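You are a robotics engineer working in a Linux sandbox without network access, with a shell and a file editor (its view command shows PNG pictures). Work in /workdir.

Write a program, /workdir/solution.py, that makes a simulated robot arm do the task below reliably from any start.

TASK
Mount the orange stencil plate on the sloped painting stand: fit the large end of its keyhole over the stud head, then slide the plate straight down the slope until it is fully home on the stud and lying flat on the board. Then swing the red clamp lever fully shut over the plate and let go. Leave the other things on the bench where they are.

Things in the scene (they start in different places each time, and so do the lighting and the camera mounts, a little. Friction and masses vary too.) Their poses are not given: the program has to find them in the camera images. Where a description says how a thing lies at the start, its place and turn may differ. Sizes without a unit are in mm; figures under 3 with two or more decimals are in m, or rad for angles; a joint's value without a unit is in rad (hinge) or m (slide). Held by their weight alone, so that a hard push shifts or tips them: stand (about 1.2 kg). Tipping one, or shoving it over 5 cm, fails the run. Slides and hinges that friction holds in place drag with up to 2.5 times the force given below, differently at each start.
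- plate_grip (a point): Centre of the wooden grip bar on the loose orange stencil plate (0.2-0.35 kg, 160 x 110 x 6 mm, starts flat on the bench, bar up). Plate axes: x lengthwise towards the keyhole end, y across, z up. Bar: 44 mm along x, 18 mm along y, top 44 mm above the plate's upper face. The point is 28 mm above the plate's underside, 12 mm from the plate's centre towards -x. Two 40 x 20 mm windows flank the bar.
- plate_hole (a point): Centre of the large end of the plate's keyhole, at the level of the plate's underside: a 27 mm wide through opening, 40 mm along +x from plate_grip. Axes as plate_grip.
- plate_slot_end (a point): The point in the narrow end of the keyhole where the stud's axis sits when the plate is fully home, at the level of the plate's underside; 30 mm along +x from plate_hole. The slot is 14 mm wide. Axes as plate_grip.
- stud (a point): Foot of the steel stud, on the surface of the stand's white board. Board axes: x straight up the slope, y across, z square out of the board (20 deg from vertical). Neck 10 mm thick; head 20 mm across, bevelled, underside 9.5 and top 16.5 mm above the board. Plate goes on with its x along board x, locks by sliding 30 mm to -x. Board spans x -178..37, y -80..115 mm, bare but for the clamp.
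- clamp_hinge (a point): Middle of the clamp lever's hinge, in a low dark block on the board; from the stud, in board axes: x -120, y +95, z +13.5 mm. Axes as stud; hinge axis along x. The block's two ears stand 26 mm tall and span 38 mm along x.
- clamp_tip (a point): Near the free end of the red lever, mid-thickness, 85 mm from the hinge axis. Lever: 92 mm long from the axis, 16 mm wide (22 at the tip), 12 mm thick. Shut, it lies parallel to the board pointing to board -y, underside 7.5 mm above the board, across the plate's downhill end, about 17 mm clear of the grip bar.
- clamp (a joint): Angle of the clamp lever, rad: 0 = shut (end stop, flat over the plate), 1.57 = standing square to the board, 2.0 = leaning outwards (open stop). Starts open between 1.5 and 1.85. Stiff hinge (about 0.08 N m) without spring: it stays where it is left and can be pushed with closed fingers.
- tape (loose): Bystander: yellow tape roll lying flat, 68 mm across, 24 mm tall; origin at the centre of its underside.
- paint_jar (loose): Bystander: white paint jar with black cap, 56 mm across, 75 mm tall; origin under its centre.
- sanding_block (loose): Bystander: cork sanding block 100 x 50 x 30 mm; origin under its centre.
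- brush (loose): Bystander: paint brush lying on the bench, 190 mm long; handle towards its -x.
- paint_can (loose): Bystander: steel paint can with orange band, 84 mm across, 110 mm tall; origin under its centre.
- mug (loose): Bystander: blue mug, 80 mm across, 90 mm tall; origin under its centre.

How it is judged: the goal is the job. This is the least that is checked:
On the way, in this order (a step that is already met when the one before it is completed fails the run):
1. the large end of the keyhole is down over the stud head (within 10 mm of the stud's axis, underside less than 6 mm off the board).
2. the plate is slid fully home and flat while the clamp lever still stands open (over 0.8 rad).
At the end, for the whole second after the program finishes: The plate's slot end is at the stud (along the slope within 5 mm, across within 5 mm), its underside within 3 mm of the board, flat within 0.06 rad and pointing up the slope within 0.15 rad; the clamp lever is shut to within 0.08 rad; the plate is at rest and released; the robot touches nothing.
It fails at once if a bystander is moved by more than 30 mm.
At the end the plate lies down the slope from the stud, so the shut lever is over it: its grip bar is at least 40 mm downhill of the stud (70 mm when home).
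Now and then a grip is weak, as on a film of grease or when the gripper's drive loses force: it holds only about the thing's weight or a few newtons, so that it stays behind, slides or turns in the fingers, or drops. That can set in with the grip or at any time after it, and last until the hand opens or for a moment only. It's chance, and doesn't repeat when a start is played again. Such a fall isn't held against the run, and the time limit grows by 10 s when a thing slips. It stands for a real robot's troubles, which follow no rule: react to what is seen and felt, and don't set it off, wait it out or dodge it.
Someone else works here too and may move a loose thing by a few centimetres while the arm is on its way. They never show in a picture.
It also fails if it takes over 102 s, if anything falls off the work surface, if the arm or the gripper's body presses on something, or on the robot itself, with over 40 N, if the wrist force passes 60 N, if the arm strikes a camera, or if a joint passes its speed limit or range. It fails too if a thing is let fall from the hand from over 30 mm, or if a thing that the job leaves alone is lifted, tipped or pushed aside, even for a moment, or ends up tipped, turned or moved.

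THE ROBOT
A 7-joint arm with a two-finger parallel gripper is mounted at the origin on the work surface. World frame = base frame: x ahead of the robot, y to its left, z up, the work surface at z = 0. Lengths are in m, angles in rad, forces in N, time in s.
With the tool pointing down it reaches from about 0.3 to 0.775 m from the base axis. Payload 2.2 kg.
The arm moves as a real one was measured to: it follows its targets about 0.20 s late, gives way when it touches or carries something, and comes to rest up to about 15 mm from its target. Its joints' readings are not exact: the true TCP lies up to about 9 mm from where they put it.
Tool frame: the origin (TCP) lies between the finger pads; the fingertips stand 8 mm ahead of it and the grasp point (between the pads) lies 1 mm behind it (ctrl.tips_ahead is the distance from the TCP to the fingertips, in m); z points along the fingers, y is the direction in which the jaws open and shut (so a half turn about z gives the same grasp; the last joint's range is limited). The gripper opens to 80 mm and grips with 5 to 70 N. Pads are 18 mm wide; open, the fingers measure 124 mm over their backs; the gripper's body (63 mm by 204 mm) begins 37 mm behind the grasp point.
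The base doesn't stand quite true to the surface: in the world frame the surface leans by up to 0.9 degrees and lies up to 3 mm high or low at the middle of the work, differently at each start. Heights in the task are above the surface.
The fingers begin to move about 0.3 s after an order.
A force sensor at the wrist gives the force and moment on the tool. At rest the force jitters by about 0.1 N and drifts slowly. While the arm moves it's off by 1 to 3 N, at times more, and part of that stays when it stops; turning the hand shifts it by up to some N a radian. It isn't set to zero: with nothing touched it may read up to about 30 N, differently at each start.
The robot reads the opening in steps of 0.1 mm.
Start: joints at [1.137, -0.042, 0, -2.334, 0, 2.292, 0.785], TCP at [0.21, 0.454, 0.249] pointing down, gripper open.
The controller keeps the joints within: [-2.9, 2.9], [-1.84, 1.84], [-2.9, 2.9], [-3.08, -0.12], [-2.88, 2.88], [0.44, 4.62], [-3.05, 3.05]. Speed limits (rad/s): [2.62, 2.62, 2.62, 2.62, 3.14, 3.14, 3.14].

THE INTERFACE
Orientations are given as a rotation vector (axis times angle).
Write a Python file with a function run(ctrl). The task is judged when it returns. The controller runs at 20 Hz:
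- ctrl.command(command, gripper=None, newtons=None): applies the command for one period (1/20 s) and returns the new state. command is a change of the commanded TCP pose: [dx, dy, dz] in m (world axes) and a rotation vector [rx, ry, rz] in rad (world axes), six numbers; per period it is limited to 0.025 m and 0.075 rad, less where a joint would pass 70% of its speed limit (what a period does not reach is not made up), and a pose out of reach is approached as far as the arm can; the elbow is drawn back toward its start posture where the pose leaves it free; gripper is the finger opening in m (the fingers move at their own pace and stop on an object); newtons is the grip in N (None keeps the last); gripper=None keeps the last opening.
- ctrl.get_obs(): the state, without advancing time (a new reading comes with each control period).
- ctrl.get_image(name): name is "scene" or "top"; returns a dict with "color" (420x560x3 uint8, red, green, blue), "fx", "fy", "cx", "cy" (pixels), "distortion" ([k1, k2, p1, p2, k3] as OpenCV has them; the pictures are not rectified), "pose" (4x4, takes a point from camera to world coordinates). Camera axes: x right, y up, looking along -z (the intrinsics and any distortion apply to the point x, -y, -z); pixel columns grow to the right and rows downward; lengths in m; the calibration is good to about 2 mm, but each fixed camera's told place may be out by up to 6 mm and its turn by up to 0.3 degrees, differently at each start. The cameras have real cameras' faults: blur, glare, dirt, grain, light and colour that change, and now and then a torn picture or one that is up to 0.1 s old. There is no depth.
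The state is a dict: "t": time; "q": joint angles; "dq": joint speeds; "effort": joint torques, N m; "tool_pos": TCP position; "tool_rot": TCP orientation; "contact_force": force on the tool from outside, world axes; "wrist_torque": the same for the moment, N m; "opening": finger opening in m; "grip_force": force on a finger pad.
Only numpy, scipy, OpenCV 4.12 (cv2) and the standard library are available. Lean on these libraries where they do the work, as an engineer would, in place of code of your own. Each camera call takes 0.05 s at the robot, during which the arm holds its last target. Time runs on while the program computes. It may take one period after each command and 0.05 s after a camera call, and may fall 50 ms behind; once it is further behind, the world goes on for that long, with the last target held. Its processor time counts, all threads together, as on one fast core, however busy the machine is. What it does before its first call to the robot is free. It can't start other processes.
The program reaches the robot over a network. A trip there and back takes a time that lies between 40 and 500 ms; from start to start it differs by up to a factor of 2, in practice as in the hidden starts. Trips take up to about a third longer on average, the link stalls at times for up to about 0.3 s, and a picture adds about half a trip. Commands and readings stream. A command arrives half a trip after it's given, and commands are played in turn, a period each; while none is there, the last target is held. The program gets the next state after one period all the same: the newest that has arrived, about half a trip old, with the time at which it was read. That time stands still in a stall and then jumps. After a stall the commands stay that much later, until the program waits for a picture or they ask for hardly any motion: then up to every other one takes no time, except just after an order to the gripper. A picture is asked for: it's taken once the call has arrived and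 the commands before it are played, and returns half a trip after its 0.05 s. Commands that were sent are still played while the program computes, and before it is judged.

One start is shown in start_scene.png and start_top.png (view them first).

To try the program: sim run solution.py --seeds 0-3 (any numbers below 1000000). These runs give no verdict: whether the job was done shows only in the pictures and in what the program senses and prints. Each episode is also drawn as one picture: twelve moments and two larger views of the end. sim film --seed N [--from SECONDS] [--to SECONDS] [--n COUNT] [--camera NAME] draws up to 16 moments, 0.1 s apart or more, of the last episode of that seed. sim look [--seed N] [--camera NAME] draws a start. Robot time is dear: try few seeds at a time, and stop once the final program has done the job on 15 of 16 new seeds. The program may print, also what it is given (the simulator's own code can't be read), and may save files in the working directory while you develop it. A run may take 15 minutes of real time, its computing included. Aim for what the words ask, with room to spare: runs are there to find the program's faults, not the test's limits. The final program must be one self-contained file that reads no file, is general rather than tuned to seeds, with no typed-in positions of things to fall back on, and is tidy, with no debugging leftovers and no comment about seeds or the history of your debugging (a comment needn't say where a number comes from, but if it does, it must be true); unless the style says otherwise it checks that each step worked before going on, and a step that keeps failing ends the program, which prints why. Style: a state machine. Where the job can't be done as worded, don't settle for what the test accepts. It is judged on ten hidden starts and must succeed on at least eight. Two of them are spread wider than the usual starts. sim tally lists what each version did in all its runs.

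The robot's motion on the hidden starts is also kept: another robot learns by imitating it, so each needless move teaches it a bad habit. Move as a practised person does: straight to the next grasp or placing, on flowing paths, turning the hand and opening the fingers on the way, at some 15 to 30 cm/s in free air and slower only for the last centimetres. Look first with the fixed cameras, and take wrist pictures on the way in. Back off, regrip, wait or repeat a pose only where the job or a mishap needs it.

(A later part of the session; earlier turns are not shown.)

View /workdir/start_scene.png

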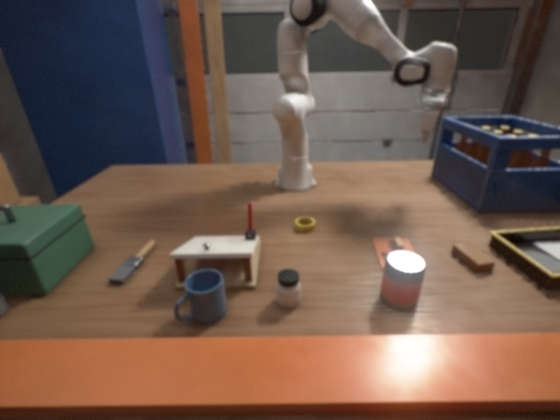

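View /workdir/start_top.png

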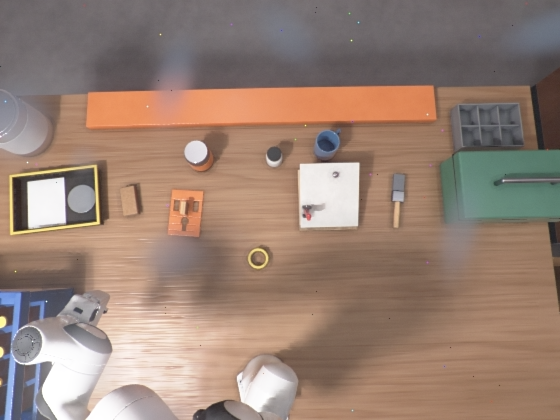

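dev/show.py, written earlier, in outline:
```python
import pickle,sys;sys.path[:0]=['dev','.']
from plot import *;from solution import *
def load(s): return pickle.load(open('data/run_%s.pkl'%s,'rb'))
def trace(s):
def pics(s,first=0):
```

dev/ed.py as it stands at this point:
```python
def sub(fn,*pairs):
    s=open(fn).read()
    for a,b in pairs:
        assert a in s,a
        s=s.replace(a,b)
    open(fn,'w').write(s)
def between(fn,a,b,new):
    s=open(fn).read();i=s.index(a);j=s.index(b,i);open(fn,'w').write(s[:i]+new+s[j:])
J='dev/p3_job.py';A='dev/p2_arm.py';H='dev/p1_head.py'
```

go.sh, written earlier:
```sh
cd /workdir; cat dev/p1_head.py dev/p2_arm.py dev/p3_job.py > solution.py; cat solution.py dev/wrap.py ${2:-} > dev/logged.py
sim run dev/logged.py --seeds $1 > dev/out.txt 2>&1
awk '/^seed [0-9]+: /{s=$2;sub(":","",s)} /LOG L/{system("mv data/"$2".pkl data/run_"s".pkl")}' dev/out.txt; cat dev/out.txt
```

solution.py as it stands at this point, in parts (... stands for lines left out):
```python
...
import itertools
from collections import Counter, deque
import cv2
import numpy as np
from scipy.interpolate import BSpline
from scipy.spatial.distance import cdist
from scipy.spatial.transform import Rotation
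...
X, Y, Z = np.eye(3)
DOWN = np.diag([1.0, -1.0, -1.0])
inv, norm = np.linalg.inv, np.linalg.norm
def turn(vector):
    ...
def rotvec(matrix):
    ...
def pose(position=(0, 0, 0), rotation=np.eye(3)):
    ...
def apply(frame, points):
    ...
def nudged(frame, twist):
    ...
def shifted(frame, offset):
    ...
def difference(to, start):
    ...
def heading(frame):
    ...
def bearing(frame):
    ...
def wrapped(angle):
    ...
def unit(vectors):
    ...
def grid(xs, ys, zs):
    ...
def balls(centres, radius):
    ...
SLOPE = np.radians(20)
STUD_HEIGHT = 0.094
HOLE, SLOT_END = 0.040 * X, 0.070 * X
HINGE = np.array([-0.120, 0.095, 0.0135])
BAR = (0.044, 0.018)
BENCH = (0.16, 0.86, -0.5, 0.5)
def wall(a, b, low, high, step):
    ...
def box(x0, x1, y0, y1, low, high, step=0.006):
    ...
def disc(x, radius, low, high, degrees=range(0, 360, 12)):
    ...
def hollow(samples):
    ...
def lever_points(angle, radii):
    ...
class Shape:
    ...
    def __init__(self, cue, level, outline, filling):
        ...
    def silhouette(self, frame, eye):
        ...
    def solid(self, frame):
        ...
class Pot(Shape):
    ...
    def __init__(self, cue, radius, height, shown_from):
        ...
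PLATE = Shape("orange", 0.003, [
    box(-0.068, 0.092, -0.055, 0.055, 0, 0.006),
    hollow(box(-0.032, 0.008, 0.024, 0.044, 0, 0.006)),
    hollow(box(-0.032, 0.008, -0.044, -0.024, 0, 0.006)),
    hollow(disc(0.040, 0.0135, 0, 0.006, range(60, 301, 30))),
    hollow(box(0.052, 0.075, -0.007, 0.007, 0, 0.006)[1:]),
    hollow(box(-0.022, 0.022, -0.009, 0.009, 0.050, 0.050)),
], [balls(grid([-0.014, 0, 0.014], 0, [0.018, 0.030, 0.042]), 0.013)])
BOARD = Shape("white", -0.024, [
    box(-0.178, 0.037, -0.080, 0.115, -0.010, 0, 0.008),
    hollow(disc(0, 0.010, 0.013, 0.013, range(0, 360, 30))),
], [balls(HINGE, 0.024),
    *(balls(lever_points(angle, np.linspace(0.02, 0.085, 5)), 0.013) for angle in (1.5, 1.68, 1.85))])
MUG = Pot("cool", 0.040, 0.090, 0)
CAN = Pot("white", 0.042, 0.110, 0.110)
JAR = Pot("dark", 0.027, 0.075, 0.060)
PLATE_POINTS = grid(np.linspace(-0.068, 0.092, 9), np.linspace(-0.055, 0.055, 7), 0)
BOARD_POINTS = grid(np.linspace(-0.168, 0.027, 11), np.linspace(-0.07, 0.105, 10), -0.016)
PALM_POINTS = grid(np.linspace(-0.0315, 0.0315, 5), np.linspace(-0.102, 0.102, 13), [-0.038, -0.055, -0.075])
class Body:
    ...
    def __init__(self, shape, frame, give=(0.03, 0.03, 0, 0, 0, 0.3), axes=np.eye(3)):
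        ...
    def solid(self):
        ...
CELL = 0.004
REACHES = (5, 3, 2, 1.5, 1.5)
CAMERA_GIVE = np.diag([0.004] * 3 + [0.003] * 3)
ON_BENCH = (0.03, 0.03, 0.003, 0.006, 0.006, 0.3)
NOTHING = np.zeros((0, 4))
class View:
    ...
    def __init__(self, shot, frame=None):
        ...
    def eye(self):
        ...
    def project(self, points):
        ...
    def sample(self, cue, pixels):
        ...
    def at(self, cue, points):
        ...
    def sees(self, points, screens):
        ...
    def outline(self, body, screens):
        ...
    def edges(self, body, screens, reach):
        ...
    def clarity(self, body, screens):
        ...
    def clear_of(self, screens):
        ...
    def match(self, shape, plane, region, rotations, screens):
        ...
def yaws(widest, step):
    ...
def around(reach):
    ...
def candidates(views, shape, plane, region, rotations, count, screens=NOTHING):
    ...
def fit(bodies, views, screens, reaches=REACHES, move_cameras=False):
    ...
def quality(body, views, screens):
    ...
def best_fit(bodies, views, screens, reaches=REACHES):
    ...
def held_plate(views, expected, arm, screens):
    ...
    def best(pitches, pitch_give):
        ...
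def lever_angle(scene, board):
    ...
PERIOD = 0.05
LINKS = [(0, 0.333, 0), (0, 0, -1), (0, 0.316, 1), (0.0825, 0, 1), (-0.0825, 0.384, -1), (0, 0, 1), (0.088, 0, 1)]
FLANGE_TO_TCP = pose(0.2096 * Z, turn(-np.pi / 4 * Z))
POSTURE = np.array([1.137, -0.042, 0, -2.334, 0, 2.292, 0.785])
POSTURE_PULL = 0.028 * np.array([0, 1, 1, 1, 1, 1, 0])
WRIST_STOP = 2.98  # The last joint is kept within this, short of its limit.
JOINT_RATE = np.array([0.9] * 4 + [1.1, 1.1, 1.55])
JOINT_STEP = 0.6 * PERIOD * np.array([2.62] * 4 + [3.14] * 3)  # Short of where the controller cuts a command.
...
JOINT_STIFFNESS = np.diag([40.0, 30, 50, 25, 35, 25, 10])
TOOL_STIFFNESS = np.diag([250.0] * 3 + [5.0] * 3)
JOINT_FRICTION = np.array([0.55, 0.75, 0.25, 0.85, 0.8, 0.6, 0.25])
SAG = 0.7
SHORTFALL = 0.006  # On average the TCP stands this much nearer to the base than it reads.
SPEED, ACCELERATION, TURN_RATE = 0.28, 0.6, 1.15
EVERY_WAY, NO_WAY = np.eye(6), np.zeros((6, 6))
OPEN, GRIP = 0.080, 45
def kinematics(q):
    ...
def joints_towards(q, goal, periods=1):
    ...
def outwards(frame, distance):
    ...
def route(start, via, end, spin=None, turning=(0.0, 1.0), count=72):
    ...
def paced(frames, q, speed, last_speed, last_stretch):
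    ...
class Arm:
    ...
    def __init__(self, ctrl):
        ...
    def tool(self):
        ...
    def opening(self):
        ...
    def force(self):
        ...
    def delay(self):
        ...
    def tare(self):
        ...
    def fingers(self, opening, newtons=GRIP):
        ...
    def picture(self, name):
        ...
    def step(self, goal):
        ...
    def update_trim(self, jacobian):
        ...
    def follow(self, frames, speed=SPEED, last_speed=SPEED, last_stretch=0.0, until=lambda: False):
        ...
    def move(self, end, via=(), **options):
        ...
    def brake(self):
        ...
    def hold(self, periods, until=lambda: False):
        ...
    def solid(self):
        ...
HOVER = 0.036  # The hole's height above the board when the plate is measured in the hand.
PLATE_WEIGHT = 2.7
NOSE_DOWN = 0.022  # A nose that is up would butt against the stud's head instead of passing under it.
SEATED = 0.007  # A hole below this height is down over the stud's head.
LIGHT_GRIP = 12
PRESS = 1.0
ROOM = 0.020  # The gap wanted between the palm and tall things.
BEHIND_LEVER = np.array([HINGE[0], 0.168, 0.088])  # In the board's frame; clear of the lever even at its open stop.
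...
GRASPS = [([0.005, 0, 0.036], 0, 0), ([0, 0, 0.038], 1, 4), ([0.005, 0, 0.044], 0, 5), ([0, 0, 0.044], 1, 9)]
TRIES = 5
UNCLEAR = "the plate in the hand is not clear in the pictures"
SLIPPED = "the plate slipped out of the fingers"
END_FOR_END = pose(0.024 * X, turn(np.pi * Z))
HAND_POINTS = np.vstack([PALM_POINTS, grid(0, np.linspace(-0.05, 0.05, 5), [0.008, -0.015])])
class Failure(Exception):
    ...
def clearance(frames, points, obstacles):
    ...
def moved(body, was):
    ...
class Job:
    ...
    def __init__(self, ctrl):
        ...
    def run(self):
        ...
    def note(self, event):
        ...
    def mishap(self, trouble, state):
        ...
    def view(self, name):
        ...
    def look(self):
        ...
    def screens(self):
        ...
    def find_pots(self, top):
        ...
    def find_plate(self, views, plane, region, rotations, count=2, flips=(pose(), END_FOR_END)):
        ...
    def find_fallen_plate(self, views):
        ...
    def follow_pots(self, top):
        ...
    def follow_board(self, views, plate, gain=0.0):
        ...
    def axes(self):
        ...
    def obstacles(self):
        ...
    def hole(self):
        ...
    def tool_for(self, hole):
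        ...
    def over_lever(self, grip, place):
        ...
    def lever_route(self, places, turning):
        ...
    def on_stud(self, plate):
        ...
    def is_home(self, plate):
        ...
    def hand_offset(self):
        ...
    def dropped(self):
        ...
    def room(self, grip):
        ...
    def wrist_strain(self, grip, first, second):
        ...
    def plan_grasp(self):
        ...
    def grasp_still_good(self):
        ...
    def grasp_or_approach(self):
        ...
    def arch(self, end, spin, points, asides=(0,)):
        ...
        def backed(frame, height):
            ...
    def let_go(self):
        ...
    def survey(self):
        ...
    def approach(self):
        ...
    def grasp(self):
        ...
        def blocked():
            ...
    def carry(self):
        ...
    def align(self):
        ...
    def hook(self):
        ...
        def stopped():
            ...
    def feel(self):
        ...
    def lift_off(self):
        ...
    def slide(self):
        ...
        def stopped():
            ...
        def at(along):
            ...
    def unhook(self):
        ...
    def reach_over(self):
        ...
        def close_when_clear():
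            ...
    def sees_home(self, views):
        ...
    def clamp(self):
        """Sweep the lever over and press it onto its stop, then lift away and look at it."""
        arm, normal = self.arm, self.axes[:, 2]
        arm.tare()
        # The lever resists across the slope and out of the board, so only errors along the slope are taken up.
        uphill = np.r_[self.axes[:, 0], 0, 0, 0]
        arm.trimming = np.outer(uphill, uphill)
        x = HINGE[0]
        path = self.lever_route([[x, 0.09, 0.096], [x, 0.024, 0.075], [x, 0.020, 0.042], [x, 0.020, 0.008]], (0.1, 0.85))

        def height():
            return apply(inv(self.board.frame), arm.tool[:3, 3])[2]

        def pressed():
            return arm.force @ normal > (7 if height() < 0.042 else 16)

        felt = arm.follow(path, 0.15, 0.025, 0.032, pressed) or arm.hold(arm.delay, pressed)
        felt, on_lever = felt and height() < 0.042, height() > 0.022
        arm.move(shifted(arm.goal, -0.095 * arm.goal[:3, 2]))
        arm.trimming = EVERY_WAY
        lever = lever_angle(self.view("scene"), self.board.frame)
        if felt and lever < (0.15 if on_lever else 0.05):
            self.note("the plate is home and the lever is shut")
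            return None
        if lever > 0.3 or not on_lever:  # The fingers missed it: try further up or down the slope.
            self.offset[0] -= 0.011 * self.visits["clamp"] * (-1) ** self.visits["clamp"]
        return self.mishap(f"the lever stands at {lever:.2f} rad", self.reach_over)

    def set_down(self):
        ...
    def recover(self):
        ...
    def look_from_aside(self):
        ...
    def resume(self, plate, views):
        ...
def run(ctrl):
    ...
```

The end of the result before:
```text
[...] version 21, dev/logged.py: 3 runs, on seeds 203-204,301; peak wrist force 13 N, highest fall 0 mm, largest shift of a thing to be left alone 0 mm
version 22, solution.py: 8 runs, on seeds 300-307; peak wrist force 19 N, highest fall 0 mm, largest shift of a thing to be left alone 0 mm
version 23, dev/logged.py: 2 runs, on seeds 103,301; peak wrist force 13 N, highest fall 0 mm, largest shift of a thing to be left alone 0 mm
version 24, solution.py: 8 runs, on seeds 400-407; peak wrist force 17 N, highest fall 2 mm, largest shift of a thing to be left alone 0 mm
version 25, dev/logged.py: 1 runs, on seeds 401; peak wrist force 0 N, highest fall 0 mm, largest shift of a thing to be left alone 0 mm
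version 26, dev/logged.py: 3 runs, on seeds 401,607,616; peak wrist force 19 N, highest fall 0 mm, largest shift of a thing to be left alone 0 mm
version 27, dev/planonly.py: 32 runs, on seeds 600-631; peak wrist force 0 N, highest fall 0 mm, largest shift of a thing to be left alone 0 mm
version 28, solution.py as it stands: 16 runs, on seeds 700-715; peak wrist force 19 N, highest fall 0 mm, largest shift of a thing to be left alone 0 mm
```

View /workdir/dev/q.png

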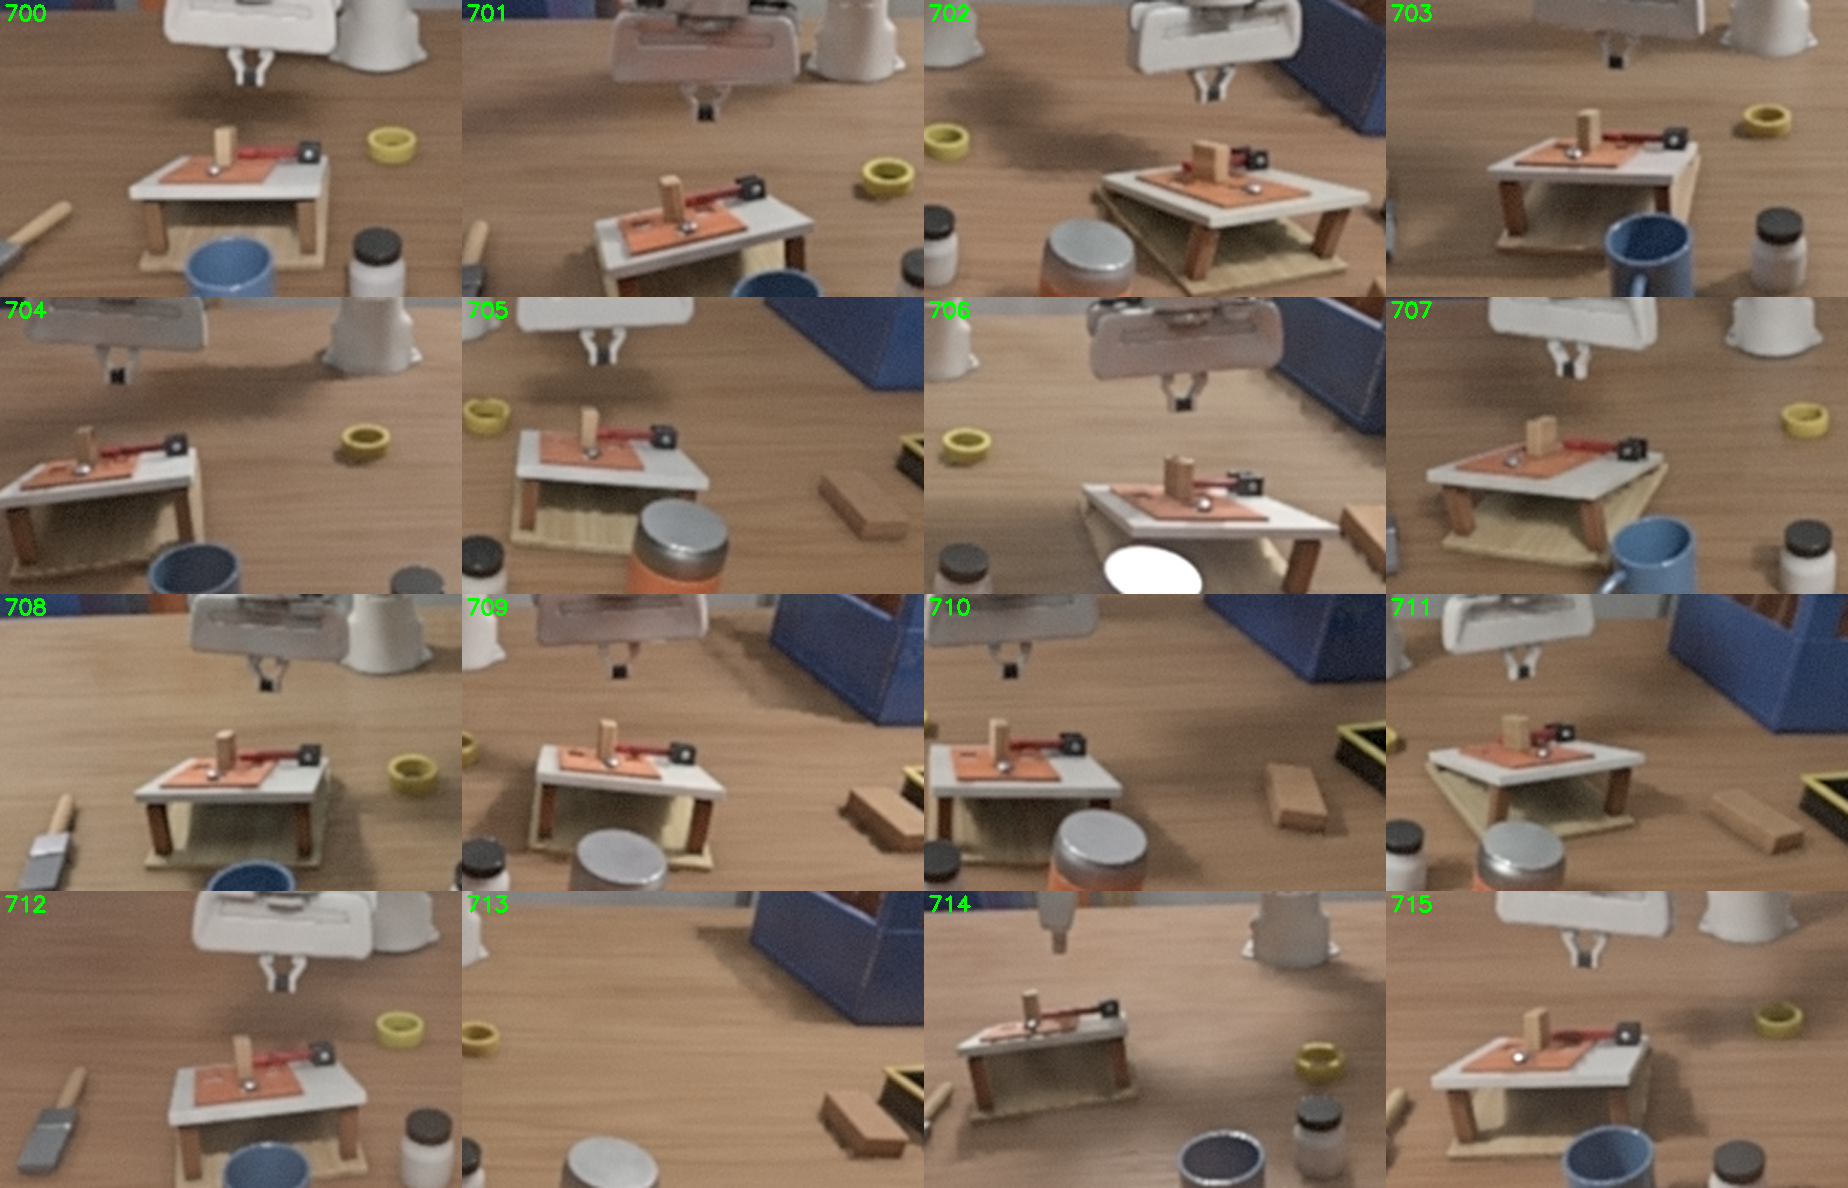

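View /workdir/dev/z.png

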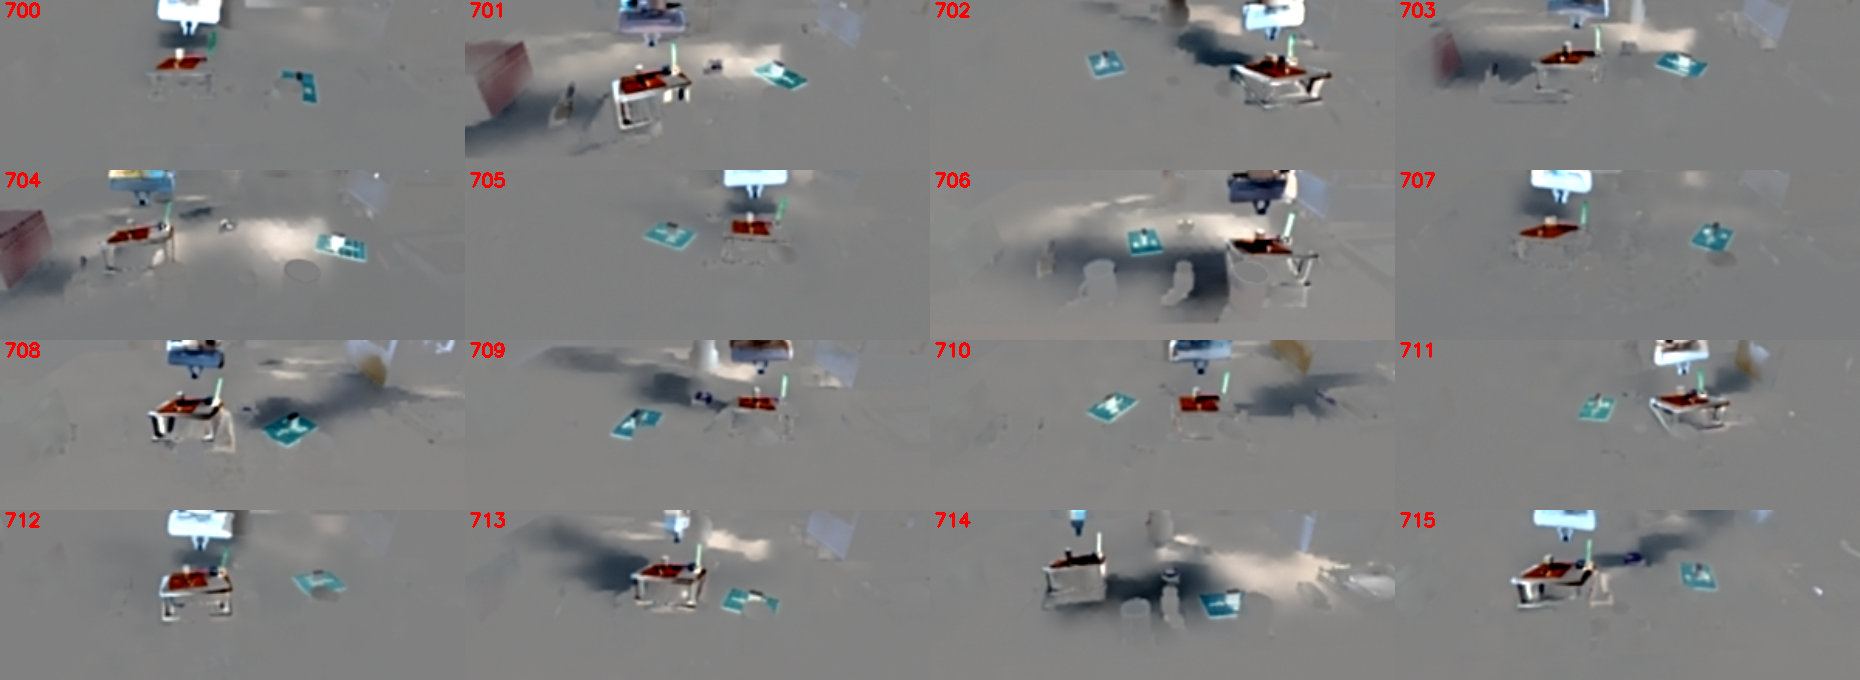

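```bash
cd /workdir && python - <<'E'
import cv2,numpy as np,glob
C={700:(117,128),701:(117,141),702:(227,136),703:(113,126),704:(92,128),705:(187,133),706:(218,137),707:(100,135),708:(120,136),709:(192,132),710:(175,133),711:(190,130),712:(125,140),713:(128,135),714:(95,130),715:(100,135)}
o=[]
for s,(x,y) in C.items():
    im=cv2.imread(glob.glob(f'pics/film_*_{s}.png')[0]);F=[im[r*225:(r+1)*225,c*300:(c+1)*300] for r in range(3) for c in range(4)]
    def g(f):
        a=cv2.cvtColor(f,cv2.COLOR_BGR2GRAY).astype(np.float32);a=cv2.resize(np.log(a+10),None,fx=8,fy=8,interpolation=cv2.INTER_CUBIC);return a-cv2.GaussianBlur(a,(0,0),20)
    t=g(F[0])[(y-6)*8:(y+7)*8,(x-20)*8:(x+20)*8];r=[]
    for f in F[5:]:
        m=cv2.matchTemplate(g(f)[(y-11)*8:(y+12)*8,(x-27)*8:(x+27)*8],t,cv2.TM_CCOEFF_NORMED);u,v=cv2.minMaxLoc(m)[3];r.append('%4.1f,%4.1f'%((u-56)/8,(v-40)/8))
    print(s,' | '.join(r))
    if s in(701,702,708,713): o.append(np.hstack([cv2.resize(F[k][y-42:y+18,x-35:x+35],None,fx=4.4,fy=4.4,interpolation=cv2.INTER_CUBIC) for k in (0,7,8,9,10,11)]))
cv2.imwrite('dev/q.png',np.vstack(o))
E
```

View /workdir/dev/q.png

```text
700  0.0, 0.0 |  0.0, 0.0 |  0.2,-0.1 |  0.1,-0.1 |  0.1,-0.1 |  0.0, 0.1 |  0.0, 0.1
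701  0.0, 0.1 |  0.0, 0.1 |  0.0, 0.1 |  0.0, 0.1 |  0.0, 0.1 | -2.5, 1.4 | -2.6, 1.4
702  0.0, 0.0 |  0.0, 0.0 | -0.1,-0.1 |  0.0, 0.0 |  0.0, 0.0 | -1.0, 0.4 | -1.0, 0.4
703  0.0, 0.1 |  0.0, 0.1 |  0.0, 0.1 |  0.0, 0.0 |  0.0, 0.0 | -0.1, 0.4 | -0.1, 0.4
704  0.0, 0.0 |  0.0,-0.1 |  0.0, 0.0 |  0.0, 0.0 |  0.0, 0.0 | -0.1,-0.1 | -0.1,-0.1
705  0.0, 0.0 |  0.0, 0.0 |  0.0, 0.0 |  0.0, 0.0 |  0.0, 0.0 |  0.0, 0.0 |  0.0, 0.0
706  0.1, 0.1 |  0.2, 0.2 |  0.1, 0.1 |  0.2, 0.4 |  0.1, 0.1 | -0.1, 0.0 | -0.1, 0.0
707  0.0, 0.0 |  0.0, 0.0 |  0.0, 0.0 |  0.1, 0.0 |  0.1, 0.0 |  0.1, 0.0 |  0.1, 0.0
708  0.0, 0.0 |  0.0, 0.0 |  0.0, 0.0 |  0.0, 0.0 |  0.0, 0.0 | -2.0, 0.0 | -2.0, 0.0
709  0.0, 0.0 |  0.0, 0.0 |  0.0, 0.0 | -0.1, 0.0 | -0.1, 0.0 | -0.1, 0.0 | -0.1, 0.0
710  0.0, 0.0 |  0.0, 0.0 |  0.0,-0.1 |  0.0, 0.0 |  0.0, 0.0 |  0.0, 0.0 |  0.0, 0.0
711  0.0, 0.0 |  0.0,-0.1 |  0.0, 0.0 | -0.1,-0.1 | -0.1,-0.1 | -0.2, 0.1 | -0.2, 0.1
712  0.0, 0.0 |  0.0, 0.0 |  0.0, 0.0 |  0.0,-0.1 |  0.0,-0.1 | -0.8, 0.4 | -0.6, 0.4
713  0.0, 0.0 |  0.0, 0.0 |  0.0, 0.0 |  0.0, 0.0 |  0.0, 0.0 | -0.2,-0.4 | -0.2,-0.4
714  0.0, 0.0 |  0.0, 0.0 |  0.1, 0.0 |  0.1, 0.0 |  0.0, 0.0 | -0.5, 0.4 | -0.5, 0.4
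715  0.0, 0.0 |  0.0, 0.0 |  0.0, 0.0 |  0.1,-0.1 |  0.1,-0.1 | -2.4, 0.6 | -2.4, 0.6
```

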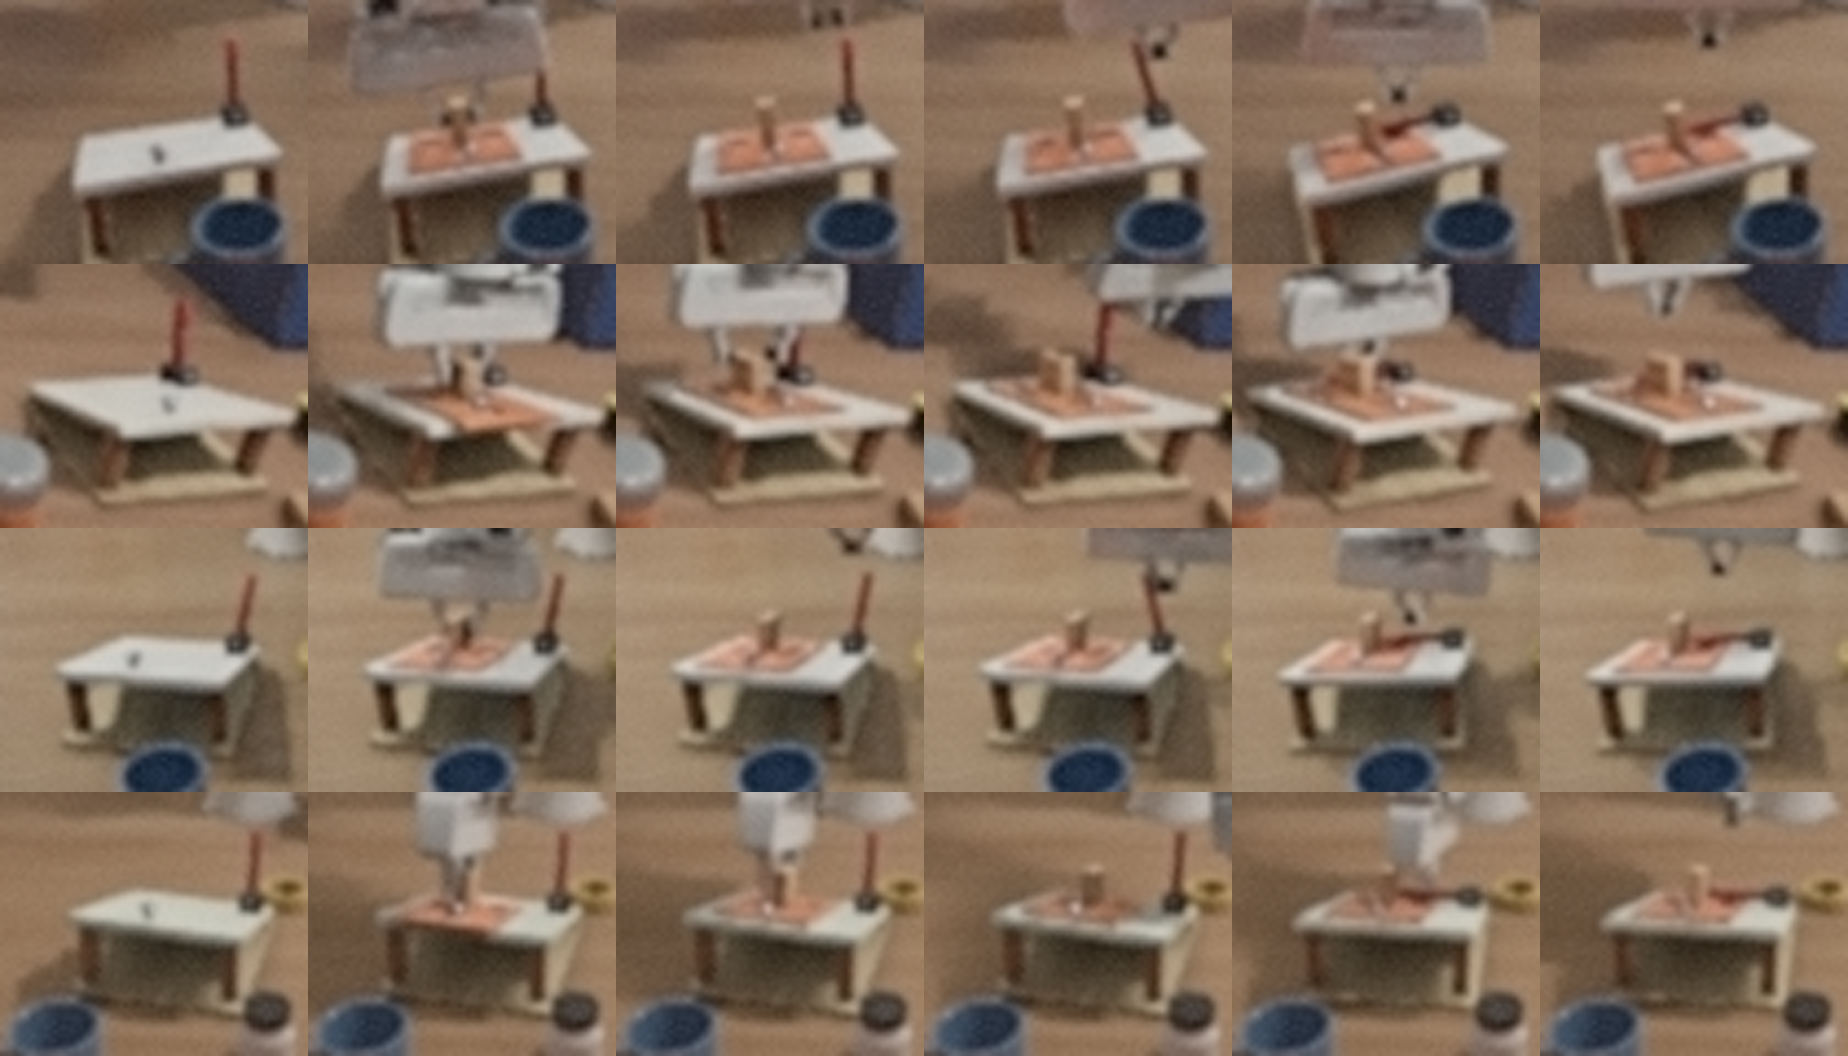

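```bash
cd /workdir && cp solution.py dev/validated_700.py; cat > /tmp/cl.py <<'E'
import sys;sys.path[:0]=['dev','.']
from show import *
np.set_printoptions(precision=3,suppress=True,linewidth=200)
for s in sys.argv[2:]:
    L=load(s);E=L['end'];ev=L['ev'];k=[i for i,e in enumerate(ev) if e[0]=='clamp'][0];B=E['board'];Bi=inv(B)
    P=[p for p in L['pics'] if p[0]=='scene'];o=[]
    c=View(P[0][1],E['cameras']['scene']).project(apply(B,[[.037,.02,-.04]]))[0][0].astype(int)
    def g(p):
        a=cv2.cvtColor(p[1]['color'],cv2.COLOR_RGB2GRAY).astype(np.float32)[c[1]-24:c[1]+24,c[0]-50:c[0]+50];a=cv2.resize(np.log(a+10),None,fx=8,fy=8,interpolation=cv2.INTER_CUBIC);return a-cv2.GaussianBlur(a,(0,0),30)
    u,v=cv2.minMaxLoc(cv2.matchTemplate(g(P[-1]),g(P[0])[80:-80,80:-80],cv2.TM_CCOEFF_NORMED))[3];print(s,'stand shift px',(u-80)/8,(v-80)/8,'offset',E['offset'])
    for i in range(ev[k][1]+12,len(L['steps']),int(sys.argv[1])):
        g_,_,t,o,z=L['steps'][i];print(i,round(o['t'],2),(apply(Bi,g_[:3,3])-E['offset'])*1e3//1,(apply(Bi,outwards(pose(o['tool_pos']),-SHORTFALL)[:3,3])-E['offset'])*1e3//1,((np.array(o['contact_force'])-z)@B[:3,:3]).round(1))
E
bash dev/go.sh 701 | grep -v ">"; bash dev/go.sh 708 | grep -v ">"; python /tmp/cl.py 1 701 708; sim film --seed 701 --from 18.2 --to 21.2 --n 16 --camera scene
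```

```text
seed 701: ran (23.1 s, 1.27 s of it while the program computed)
  peaks (forces smoothed over 0.04 s; joint_speed as a share of its limit): {'wrist_N': 11.81, 'joint_speed': 0.31}; upsets: ['plate was moved 23 mm at 3.1 s']
  printed:
    4.6 s: the plate has been moved
    21.7 s: the plate is home and the lever is shut
    LOG L224587308
seed 701 drawn, picture: /workdir/pics/film_153_701.png
1 run
seed 708: ran (23.47 s, 1.27 s of it while the program computed)
  peaks (forces smoothed over 0.04 s; joint_speed as a share of its limit): {'wrist_N': 17.55, 'joint_speed': 0.49}
  printed:
    22.0 s: the plate is home and the lever is shut
    LOG L224614983
seed 708 drawn, picture: /workdir/pics/film_154_708.png
1 run
701 stand shift px -2.875 1.125 offset [ 0.    -0.007  0.   ]
283 18.66 [-121.   99.   90.] [-123.  163.   86.] [-0.5 -0.2 -0.1]
284 18.73 [-121.   92.   89.] [-123.  158.   87.] [-0.2 -0.9  0.3]
285 18.75 [-121.   84.   88.] [-123.  156.   87.] [ 0.2 -1.3  0.3]
286 18.79 [-121.   77.   87.] [-123.  151.   88.] [-0.1 -1.2  0.5]
287 18.89 [-121.   70.   85.] [-122.  137.   90.] [-0.4  0.8  0.3]
288 18.94 [-121.   62.   83.] [-122.  129.   91.] [-1.   0.8  0.4]
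289 18.97 [-121.   55.   81.] [-123.  125.   91.] [ 0.3  0.3 -0. ]
290 19.02 [-121.   48.   78.] [-122.  117.   91.] [-0.8  0.5  0. ]
291 19.09 [-121.   42.   74.] [-122.  108.   90.] [-0.8  1.8 -0.2]
292 19.14 [-121.   36.   69.] [-122.  101.   89.] [0.  2.1 0.4]
293 19.19 [-121.   31.   64.] [-122.   94.   88.] [-1.4  4.5 -1.8]
294 19.21 [-121.   27.   58.] [-122.   92.   88.] [-1.7  4.3 -1.4]
295 19.29 [-121.   24.   52.] [-123.   82.   85.] [0.  3.1 0. ]
296 19.33 [-121.   23.   47.] [-123.   76.   83.] [-0.8  3.3 -0.1]
297 19.38 [-120.   22.   43.] [-124.   69.   82.] [-2.3  3.5 -0.6]
298 19.43 [-120.   21.   40.] [-124.   63.   80.] [ 0.1  2.4 -1.2]
299 19.45 [-121.   21.   38.] [-124.   60.   79.] [ 0.   1.6 -0.2]
300 19.49 [-121.   21.   37.] [-124.   55.   77.] [-0.1  1.8  0.1]
301 19.57 [-121.   21.   35.] [-124.   45.   72.] [-0.   2.8  2.5]
302 19.6 [-121.   20.   34.] [-124.   42.   70.] [-0.9  2.5  2. ]
303 19.68 [-120.   20.   33.] [-124.   35.   62.] [-0.7  1.8  0.8]
304 19.73 [-120.   20.   32.] [-124.   32.   57.] [-0.7  1.6  1.8]
305 19.77 [-120.   20.   30.] [-123.   31.   54.] [0.4 1.2 1.6]
306 19.82 [-120.   20.   29.] [-123.   29.   49.] [0.6 1.8 2.2]
307 19.89 [-120.   20.   28.] [-123.   27.   43.] [-0.4  0.9  1.1]
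308 19.9 [-121.   20.   27.] [-123.   27.   42.] [-0.4  0.8  1.3]
309 19.95 [-121.   20.   25.] [-123.   26.   39.] [0.1 2.  1.7]
310 20.03 [-120.   20.   24.] [-123.   25.   36.] [-0.6  2.9  3.3]
311 20.08 [-121.   20.   23.] [-123.   25.   34.] [-1.1  2.2  3. ]
312 20.12 [-120.   20.   22.] [-123.   25.   34.] [-2.6  4.8 10.9]
313 20.18 [-120.   20.   20.] [-123.   25.   34.] [-2.2  3.3  7.4]
314 20.24 [-120.   20.   21.] [-123.   25.   34.] [-2.2  3.3  7.2]
315 20.27 [-120.   20.   21.] [-123.   25.   34.] [-2.7  3.4  7.8]
316 20.32 [-120.   20.   23.] [-123.   25.   34.] [-2.9  3.8  9.1]
317 20.37 [-120.   20.   26.] [-123.   25.   34.] [-3.1  3.9  9.7]
318 20.44 [-119.   21.   30.] [-123.   25.   34.] [-2.8  3.6  9.5]
319 20.47 [-118.   22.   36.] [-122.   25.   34.] [-2.4  3.5 10. ]
320 20.52 [-117.   23.   43.] [-122.   24.   34.] [-2.3  3.6 11. ]
321 20.54 [-115.   24.   52.] [-122.   24.   34.] [-2.5  3.4 11.1]
322 20.59 [-113.   25.   62.] [-121.   24.   33.] [-2.1  2.6 10.3]
323 20.68 [-112.   27.   72.] [-121.   24.   33.] [-2.1  2.6  9.5]
324 20.73 [-110.   28.   82.] [-121.   24.   33.] [-2.2  2.7  9.4]
325 20.77 [-108.   29.   91.] [-121.   24.   34.] [-2.1  2.2  7. ]
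326 20.84 [-107.   30.   98.] [-121.   24.   34.] [-1.6  0.6  2. ]
327 20.86 [-106.   31.  104.] [-121.   24.   34.] [-1.3 -0.1  0.8]
328 20.91 [-105.   32.  108.] [-120.   23.   35.] [-0.2 -0.4 -0.3]
329 20.97 [-105.   32.  111.] [-119.   23.   37.] [-1.8 -0.4 -0.7]
330 21.02 [-105.   32.  112.] [-117.   23.   42.] [ 0.3 -0.7 -0.2]
331 21.06 [-105.   32.  113.] [-115.   22.   45.] [ 0.9 -1.2 -0.9]
332 21.12 [-105.   32.  113.] [-111.   22.   55.] [-0.6 -1.9 -1.1]
333 21.12 [-105.   32.  113.] [-111.   22.   55.] [-0.6 -1.9 -1.1]
708 stand shift px -3.75 0.75 offset [-0.001 -0.005 -0.   ]
285 18.82 [-121.  100.   90.] [-123.  161.   84.] [-0.3  1.5  1.1]
286 18.88 [-121.   92.   89.] [-122.  156.   85.] [-0.4  1.2  0.4]
287 18.91 [-121.   85.   88.] [-122.  153.   85.] [ 1.6  1.  -0.7]
288 18.93 [-121.   78.   87.] [-122.  150.   85.] [2.3 0.5 0.4]
289 19.0 [-121.   70.   85.] [-121.  141.   86.] [ 2.   2.7 -0.1]
290 19.04 [-121.   63.   83.] [-120.  135.   86.] [-2.1  3.5  6.5]
291 19.08 [-120.   56.   81.] [-120.  130.   87.] [-1.1  3.6  5.3]
292 19.18 [-121.   49.   78.] [-120.  119.   88.] [-1.   3.8  0.9]
293 19.23 [-121.   43.   74.] [-120.  112.   88.] [-0.2  2.9  0.4]
294 19.27 [-121.   37.   70.] [-120.  105.   87.] [ 0.4  3.3 -0.7]
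295 19.32 [-121.   31.   64.] [-120.   99.   86.] [-1.2  2.6 -0.8]
296 19.38 [-121.   27.   59.] [-121.   90.   85.] [-1.3  4.4 -1.2]
297 19.43 [-121.   24.   53.] [-121.   83.   84.] [-0.9  5.7 -0.2]
298 19.48 [-121.   23.   47.] [-122.   76.   82.] [-0.3  5.  -0.6]
299 19.53 [-121.   22.   43.] [-122.   69.   80.] [-0.4  4.6 -1.4]
300 19.57 [-121.   21.   40.] [-123.   63.   79.] [-0.3  5.1  0. ]
301 19.62 [-121.   21.   38.] [-123.   58.   77.] [-1.   4.3  0.7]
302 19.63 [-121.   21.   37.] [-123.   56.   76.] [-0.9  3.3  0.9]
303 19.68 [-121.   21.   35.] [-123.   50.   73.] [-0.   3.   0.3]
304 19.76 [-121.   20.   34.] [-122.   42.   68.] [2.2 3.9 0.9]
305 19.81 [-121.   20.   33.] [-122.   37.   64.] [1.9 3.9 0.3]
306 19.87 [-121.   20.   32.] [-122.   33.   59.] [1.  3.8 1.8]
307 19.93 [-121.   20.   30.] [-122.   30.   54.] [0.3 2.3 1.5]
308 19.98 [-121.   20.   29.] [-122.   28.   49.] [0.7 1.7 2.5]
309 20.02 [-121.   20.   28.] [-122.   27.   45.] [-0.1  1.6  2.1]
310 20.07 [-121.   20.   27.] [-121.   26.   43.] [0.2 1.2 2.8]
311 20.12 [-121.   20.   25.] [-121.   25.   40.] [0.4 1.6 2.4]
312 20.18 [-121.   20.   24.] [-121.   25.   37.] [-0.1  1.6  1.8]
313 20.23 [-121.   20.   23.] [-121.   25.   35.] [0.  0.9 2.4]
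314 20.27 [-121.   20.   22.] [-121.   24.   35.] [0.3 1.3 3. ]
315 20.32 [-121.   20.   20.] [-121.   24.   34.] [0.3 2.  3. ]
316 20.38 [-121.   20.   19.] [-121.   24.   33.] [0.4 1.8 4.3]
317 20.39 [-121.   20.   18.] [-121.   24.   32.] [0.3 1.9 4.3]
318 20.44 [-121.   20.   17.] [-121.   24.   31.] [0.2 1.8 4.4]
319 20.52 [-121.   20.   15.] [-121.   24.   30.] [-1.8  3.1 13. ]
320 20.57 [-120.   20.   16.] [-121.   24.   30.] [-2.6  3.2 13.1]
321 20.62 [-120.   20.   16.] [-121.   24.   30.] [-2.6  3.3 13.2]
322 20.67 [-120.   20.   18.] [-121.   24.   30.] [-2.7  3.3 13.2]
323 20.71 [-120.   20.   21.] [-121.   24.   30.] [-2.6  3.1 13. ]
324 20.76 [-119.   20.   25.] [-121.   24.   30.] [-2.5  3.1 13.5]
325 20.82 [-119.   20.   31.] [-121.   24.   30.] [-2.8  3.  15. ]
326 20.85 [-118.   21.   38.] [-121.   24.   30.] [-3.3  3.  15.8]
327 20.9 [-116.   21.   46.] [-121.   24.   30.] [-3.6  3.2 16.8]
328 20.93 [-115.   22.   56.] [-121.   24.   30.] [-3.4  3.4 17.1]
329 21.02 [-114.   22.   66.] [-121.   24.   30.] [-3.6  3.  17.2]
330 21.07 [-113.   23.   76.] [-121.   24.   30.] [-3.5  3.  15.9]
331 21.1 [-111.   23.   85.] [-121.   24.   30.] [-2.5  2.9 13.2]
332 21.13 [-110.   23.   93.] [-121.   24.   30.] [-1.9  2.6  9.9]
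333 21.22 [-110.   24.   99.] [-121.   24.   31.] [-0.7  1.6  3.2]
334 21.28 [-109.   24.  103.] [-121.   24.   32.] [-0.3  1.1 -0.3]
335 21.32 [-109.   24.  106.] [-120.   23.   33.] [-0.   0.7 -0.3]
336 21.38 [-108.   24.  108.] [-118.   22.   37.] [-1.9  0.9 -0.4]
337 21.43 [-108.   24.  109.] [-116.   22.   42.] [-0.9 -0.2 -0.1]
338 21.48 [-108.   24.  110.] [-113.   21.   49.] [-0.3 -0.1 -0.2]
339 21.52 [-108.   24.  110.] [-111.   20.   55.] [ 1.6 -0.3 -0.1]
340 21.57 [-108.   24.  110.] [-108.   20.   64.] [0.9 1.7 0.4]
picture: /workdir/pics/part_4_701.png
```

```bash
cd /workdir && python - <<'E'
from solution import *
for ctl in ([[.09,.096],[.024,.075],[.020,.042],[.02,.008]], [[.10,.106],[.044,.088],[.030,.042],[.030,.008]],[[.105,.108],[.046,.086],[.031,.042],[.031,.008]]):
    P=route(pose([0,.168,.088]),[[0,*c] for c in ctl[:-1]],pose([0,*ctl[-1]]))[:,1:3,3]
    c=P+[.003,-.002]-[.009,.008]-HINGE[1:];r=np.hypot(*c.T);th=np.arctan2(c[:,1],-c[:,0])-.006/r
    print(ctl,'z at y=.145,.12: %.3f %.3f'%tuple(np.interp([-.145,-.12],-P[:,0],P[:,1])),'r',[round(float(np.interp(-a,-th,r))*1e3) for a in (1.57,1.3,1.1,.9,.6,.3,0)])
E
python - <<'E'
import sys
sys.path.insert(0,'dev')
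from ed import *
sub(J,('''        path = self.lever_route([[x, 0.09, 0.096], [x, 0.024, 0.075], [x, 0.020, 0.042], [x, 0.020, 0.008]], (0.1, 0.85))
''','''        # The fingertips follow the lever's arc: were they to slide outwards on it, their friction would drag the stand.
        places = [[x, 0.105, 0.108], [x, 0.046, 0.086], [x, 0.031, 0.042], [x, 0.031, 0.008]]
        path = self.lever_route(places, (0.1, 0.85))
'''))
E
for s in 701 708 715; do bash dev/go.sh $s | grep -v ">"; done; python /tmp/cl.py 2 701 708 715
```

```text
[[0.09, 0.096], [0.024, 0.075], [0.02, 0.042], [0.02, 0.008]] z at y=.145,.12: 0.090 0.091 r [67, 67, 69, 72, 78, 82, 81]
[[0.1, 0.106], [0.044, 0.088], [0.03, 0.042], [0.03, 0.008]] z at y=.145,.12: 0.093 0.097 r [75, 74, 75, 74, 73, 71, 70]
[[0.105, 0.108], [0.046, 0.086], [0.031, 0.042], [0.031, 0.008]] z at y=.145,.12: 0.094 0.098 r [75, 74, 73, 72, 71, 69, 69]
seed 701: ran (22.82 s, 1.19 s of it while the program computed)
  peaks (forces smoothed over 0.04 s; joint_speed as a share of its limit): {'wrist_N': 11.64, 'joint_speed': 0.31}; upsets: ['plate was moved 23 mm at 3.1 s']
  printed:
    4.6 s: the plate has been moved
    21.4 s: the plate is home and the lever is shut
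    LOG L224670484
seed 701 drawn, picture: /workdir/pics/film_155_701.png
1 run
seed 708: ran (23.34 s, 1.2 s of it while the program computed)
  peaks (forces smoothed over 0.04 s; joint_speed as a share of its limit): {'wrist_N': 18.44, 'joint_speed': 0.49}
  printed:
    21.9 s: the plate is home and the lever is shut
    LOG L224699167
seed 708 drawn, picture: /workdir/pics/film_156_708.png
1 run
seed 715: ran (25.73 s, 0.97 s of it while the program computed)
  peaks (forces smoothed over 0.04 s; joint_speed as a share of its limit): {'wrist_N': 15.34, 'joint_speed': 0.5}; upsets: ['plate was moved 33 mm at 3.4 s']
  printed:
    5.0 s: the plate has been moved
    24.3 s: the plate is home and the lever is shut
    LOG L224728666
seed 715 drawn, picture: /workdir/pics/film_157_715.png
1 run
701 stand shift px -0.375 0.75 offset [ 0.    -0.007  0.   ]
279 18.41 [-121.  101.   98.] [-122.  161.   87.] [-0.1  1.1  0.1]
281 18.51 [-121.   86.   96.] [-122.  151.   90.] [-0.5 -0.5 -0.6]
283 18.6 [-121.   72.   90.] [-122.  138.   94.] [-1.4 -0.2 -0.3]
285 18.68 [-121.   59.   82.] [-122.  126.   96.] [-0.6 -0.1  1.1]
287 18.76 [-120.   49.   72.] [-122.  114.   98.] [-0.  -0.6  0.2]
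289 18.91 [-120.   41.   60.] [-122.   95.   96.] [-1.1  2.7 -0.2]
291 18.98 [-120.   36.   48.] [-122.   86.   94.] [-1.   2.3 -0.3]
293 19.11 [-121.   34.   40.] [-123.   71.   86.] [-2.2  4.2  0.2]
295 19.19 [-120.   33.   37.] [-123.   62.   80.] [-1.4  4.7 -0.3]
297 19.31 [-120.   32.   34.] [-123.   51.   69.] [1.1 2.8 1.7]
299 19.4 [-120.   32.   32.] [-123.   45.   59.] [-0.9  2.   0.4]
301 19.46 [-120.   32.   29.] [-123.   42.   52.] [-0.1  1.4  1. ]
303 19.57 [-120.   31.   27.] [-124.   39.   42.] [-0.4  1.7  2.4]
305 19.7 [-120.   31.   24.] [-123.   37.   35.] [-1.1  2.1  2.1]
307 19.78 [-120.   31.   22.] [-123.   37.   33.] [-2.1  5.6 10.7]
309 19.89 [-120.   31.   19.] [-123.   37.   33.] [-2.4  3.7  6.3]
311 19.99 [-120.   31.   20.] [-123.   37.   33.] [-2.7  4.7  8.2]
313 20.08 [-120.   32.   25.] [-123.   37.   33.] [-2.7  4.1  8.9]
315 20.19 [-118.   33.   35.] [-122.   36.   33.] [-2.9  3.7 10.4]
317 20.29 [-115.   35.   51.] [-121.   35.   32.] [-2.4  3.7 10.4]
319 20.38 [-112.   38.   71.] [-121.   35.   32.] [-2.6  3.4  9.3]
321 20.48 [-108.   40.   90.] [-121.   35.   32.] [-2.4  2.9  6.9]
323 20.56 [-106.   42.  103.] [-121.   35.   33.] [-1.5  0.4  1. ]
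325 20.7 [-105.   43.  110.] [-118.   35.   37.] [-0.7 -0.7 -1. ]
327 20.81 [-105.   43.  112.] [-112.   34.   49.] [-0.3  0.3 -1.1]
329 20.88 [-105.   43.  112.] [-108.   33.   61.] [0.9 0.2 0.6]
708 stand shift px -0.875 0.125 offset [-0.001 -0.005 -0.   ]
284 18.7 [-121.  101.   98.] [-123.  161.   85.] [ 0.3  0.5 -0. ]
286 18.8 [-121.   86.   96.] [-121.  151.   87.] [-0.6  0.4  0.8]
288 18.91 [-120.   72.   91.] [-120.  137.   90.] [ 0.9  2.1 -1.2]
290 18.96 [-121.   60.   83.] [-119.  130.   91.] [ 0.6  2.3 -0.1]
292 19.06 [-121.   49.   72.] [-119.  117.   92.] [ 0.3  3.  -0.4]
294 19.2 [-120.   41.   60.] [-119.   98.   92.] [0.1 3.3 0.2]
296 19.3 [-121.   36.   48.] [-120.   84.   89.] [-1.4  3.2 -0.5]
298 19.4 [-121.   34.   40.] [-121.   72.   85.] [-0.4  4.4  0.8]
300 19.51 [-121.   33.   37.] [-121.   60.   78.] [ 0.   3.8 -0.1]
302 19.6 [-120.   32.   34.] [-121.   52.   70.] [0.2 4.1 2.7]
304 19.66 [-121.   32.   32.] [-121.   48.   65.] [0.6 2.4 1.8]
306 19.78 [-120.   32.   29.] [-121.   41.   52.] [1.4 1.6 1.7]
308 19.9 [-121.   31.   27.] [-121.   38.   43.] [0.4 1.3 2.4]
310 20.0 [-121.   31.   24.] [-121.   37.   37.] [0.3 0.1 1.9]
312 20.09 [-121.   31.   22.] [-121.   36.   34.] [-0.3  1.1  2.8]
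314 20.21 [-121.   31.   19.] [-121.   36.   32.] [-0.2  0.9  3. ]
316 20.29 [-121.   31.   17.] [-121.   36.   30.] [-0.7  1.   3.7]
318 20.39 [-121.   31.   14.] [-121.   36.   30.] [-3.3  2.3 12.8]
320 20.5 [-120.   31.   15.] [-121.   36.   30.] [-3.2  2.2 12.9]
322 20.6 [-120.   31.   20.] [-121.   36.   30.] [-3.4  2.3 13.3]
324 20.69 [-119.   31.   29.] [-121.   36.   30.] [-3.7  2.4 15.9]
326 20.79 [-117.   32.   45.] [-121.   36.   30.] [-4.4  2.8 18. ]
328 20.88 [-114.   33.   65.] [-121.   36.   30.] [-4.4  2.8 17.8]
330 20.96 [-111.   34.   84.] [-121.   36.   30.] [-3.8  2.8 15.7]
332 21.1 [-110.   34.   97.] [-121.   35.   30.] [-0.5  2.   2.3]
334 21.16 [-109.   35.  105.] [-121.   35.   31.] [-0.4  1.1 -0.5]
336 21.29 [-108.   35.  108.] [-117.   32.   39.] [-0.7  1.9 -0.8]
338 21.41 [-108.   35.  108.] [-111.   30.   56.] [-0.8 -0.8  0.9]
715 stand shift px -0.375 -0.125 offset [-0.001  0.006  0.   ]
322 21.18 [-121.  101.   98.] [-124.  165.   84.] [ 0.8  1.2 -0.4]
324 21.28 [-121.   86.   96.] [-124.  158.   86.] [ 1.7  0.9 -1. ]
326 21.39 [-120.   72.   91.] [-122.  146.   89.] [ 1.1  0.  -1.8]
328 21.48 [-121.   60.   83.] [-121.  133.   91.] [-0.  -0.4 -1.5]
330 21.57 [-120.   49.   72.] [-119.  118.   93.] [ 0.7  1.3 -1.7]
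332 21.68 [-120.   41.   60.] [-119.  104.   94.] [ 0.2  1.1 -1.1]
334 21.78 [-120.   36.   48.] [-119.   92.   92.] [-1.3  1.9 -0.6]
336 21.84 [-121.   34.   40.] [-120.   85.   90.] [-1.1  3.  -0.5]
338 21.98 [-120.   33.   37.] [-121.   69.   84.] [0.8 2.6 0.3]
340 22.07 [-120.   32.   34.] [-121.   58.   76.] [0.5 1.7 0.8]
342 22.18 [-120.   32.   32.] [-121.   50.   67.] [0.7 3.6 0.3]
344 22.29 [-121.   32.   29.] [-121.   43.   55.] [1.7 2.7 0.5]
346 22.36 [-120.   31.   27.] [-121.   41.   49.] [2.1 3.1 0.5]
348 22.48 [-120.   31.   24.] [-120.   38.   40.] [0.9 1.1 1.1]
350 22.59 [-121.   31.   22.] [-120.   37.   35.] [0.8 1.4 2.8]
352 22.69 [-121.   31.   19.] [-120.   37.   34.] [-3.3  3.3 11.3]
354 22.78 [-120.   31.   20.] [-120.   37.   34.] [-3.3  3.5 11.4]
356 22.88 [-120.   31.   25.] [-120.   37.   34.] [-3.3  3.4 11.5]
358 22.99 [-119.   32.   35.] [-120.   37.   34.] [-3.   3.6 12. ]
360 23.09 [-117.   33.   51.] [-120.   37.   34.] [-2.9  3.5 13.5]
362 23.18 [-115.   34.   72.] [-120.   37.   34.] [-3.   3.6 13.9]
364 23.28 [-113.   36.   91.] [-120.   37.   34.] [-3.   3.8 14.1]
366 23.36 [-111.   37.  104.] [-120.   37.   34.] [-2.5  3.   9.2]
368 23.48 [-111.   37.  111.] [-120.   37.   34.] [ 0.1  0.5 -0.8]
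370 23.59 [-110.   37.  113.] [-119.   35.   39.] [-0.6 -0.8 -1.5]
372 23.67 [-110.   37.  114.] [-116.   33.   46.] [ 0.3  1.2 -1.8]
```

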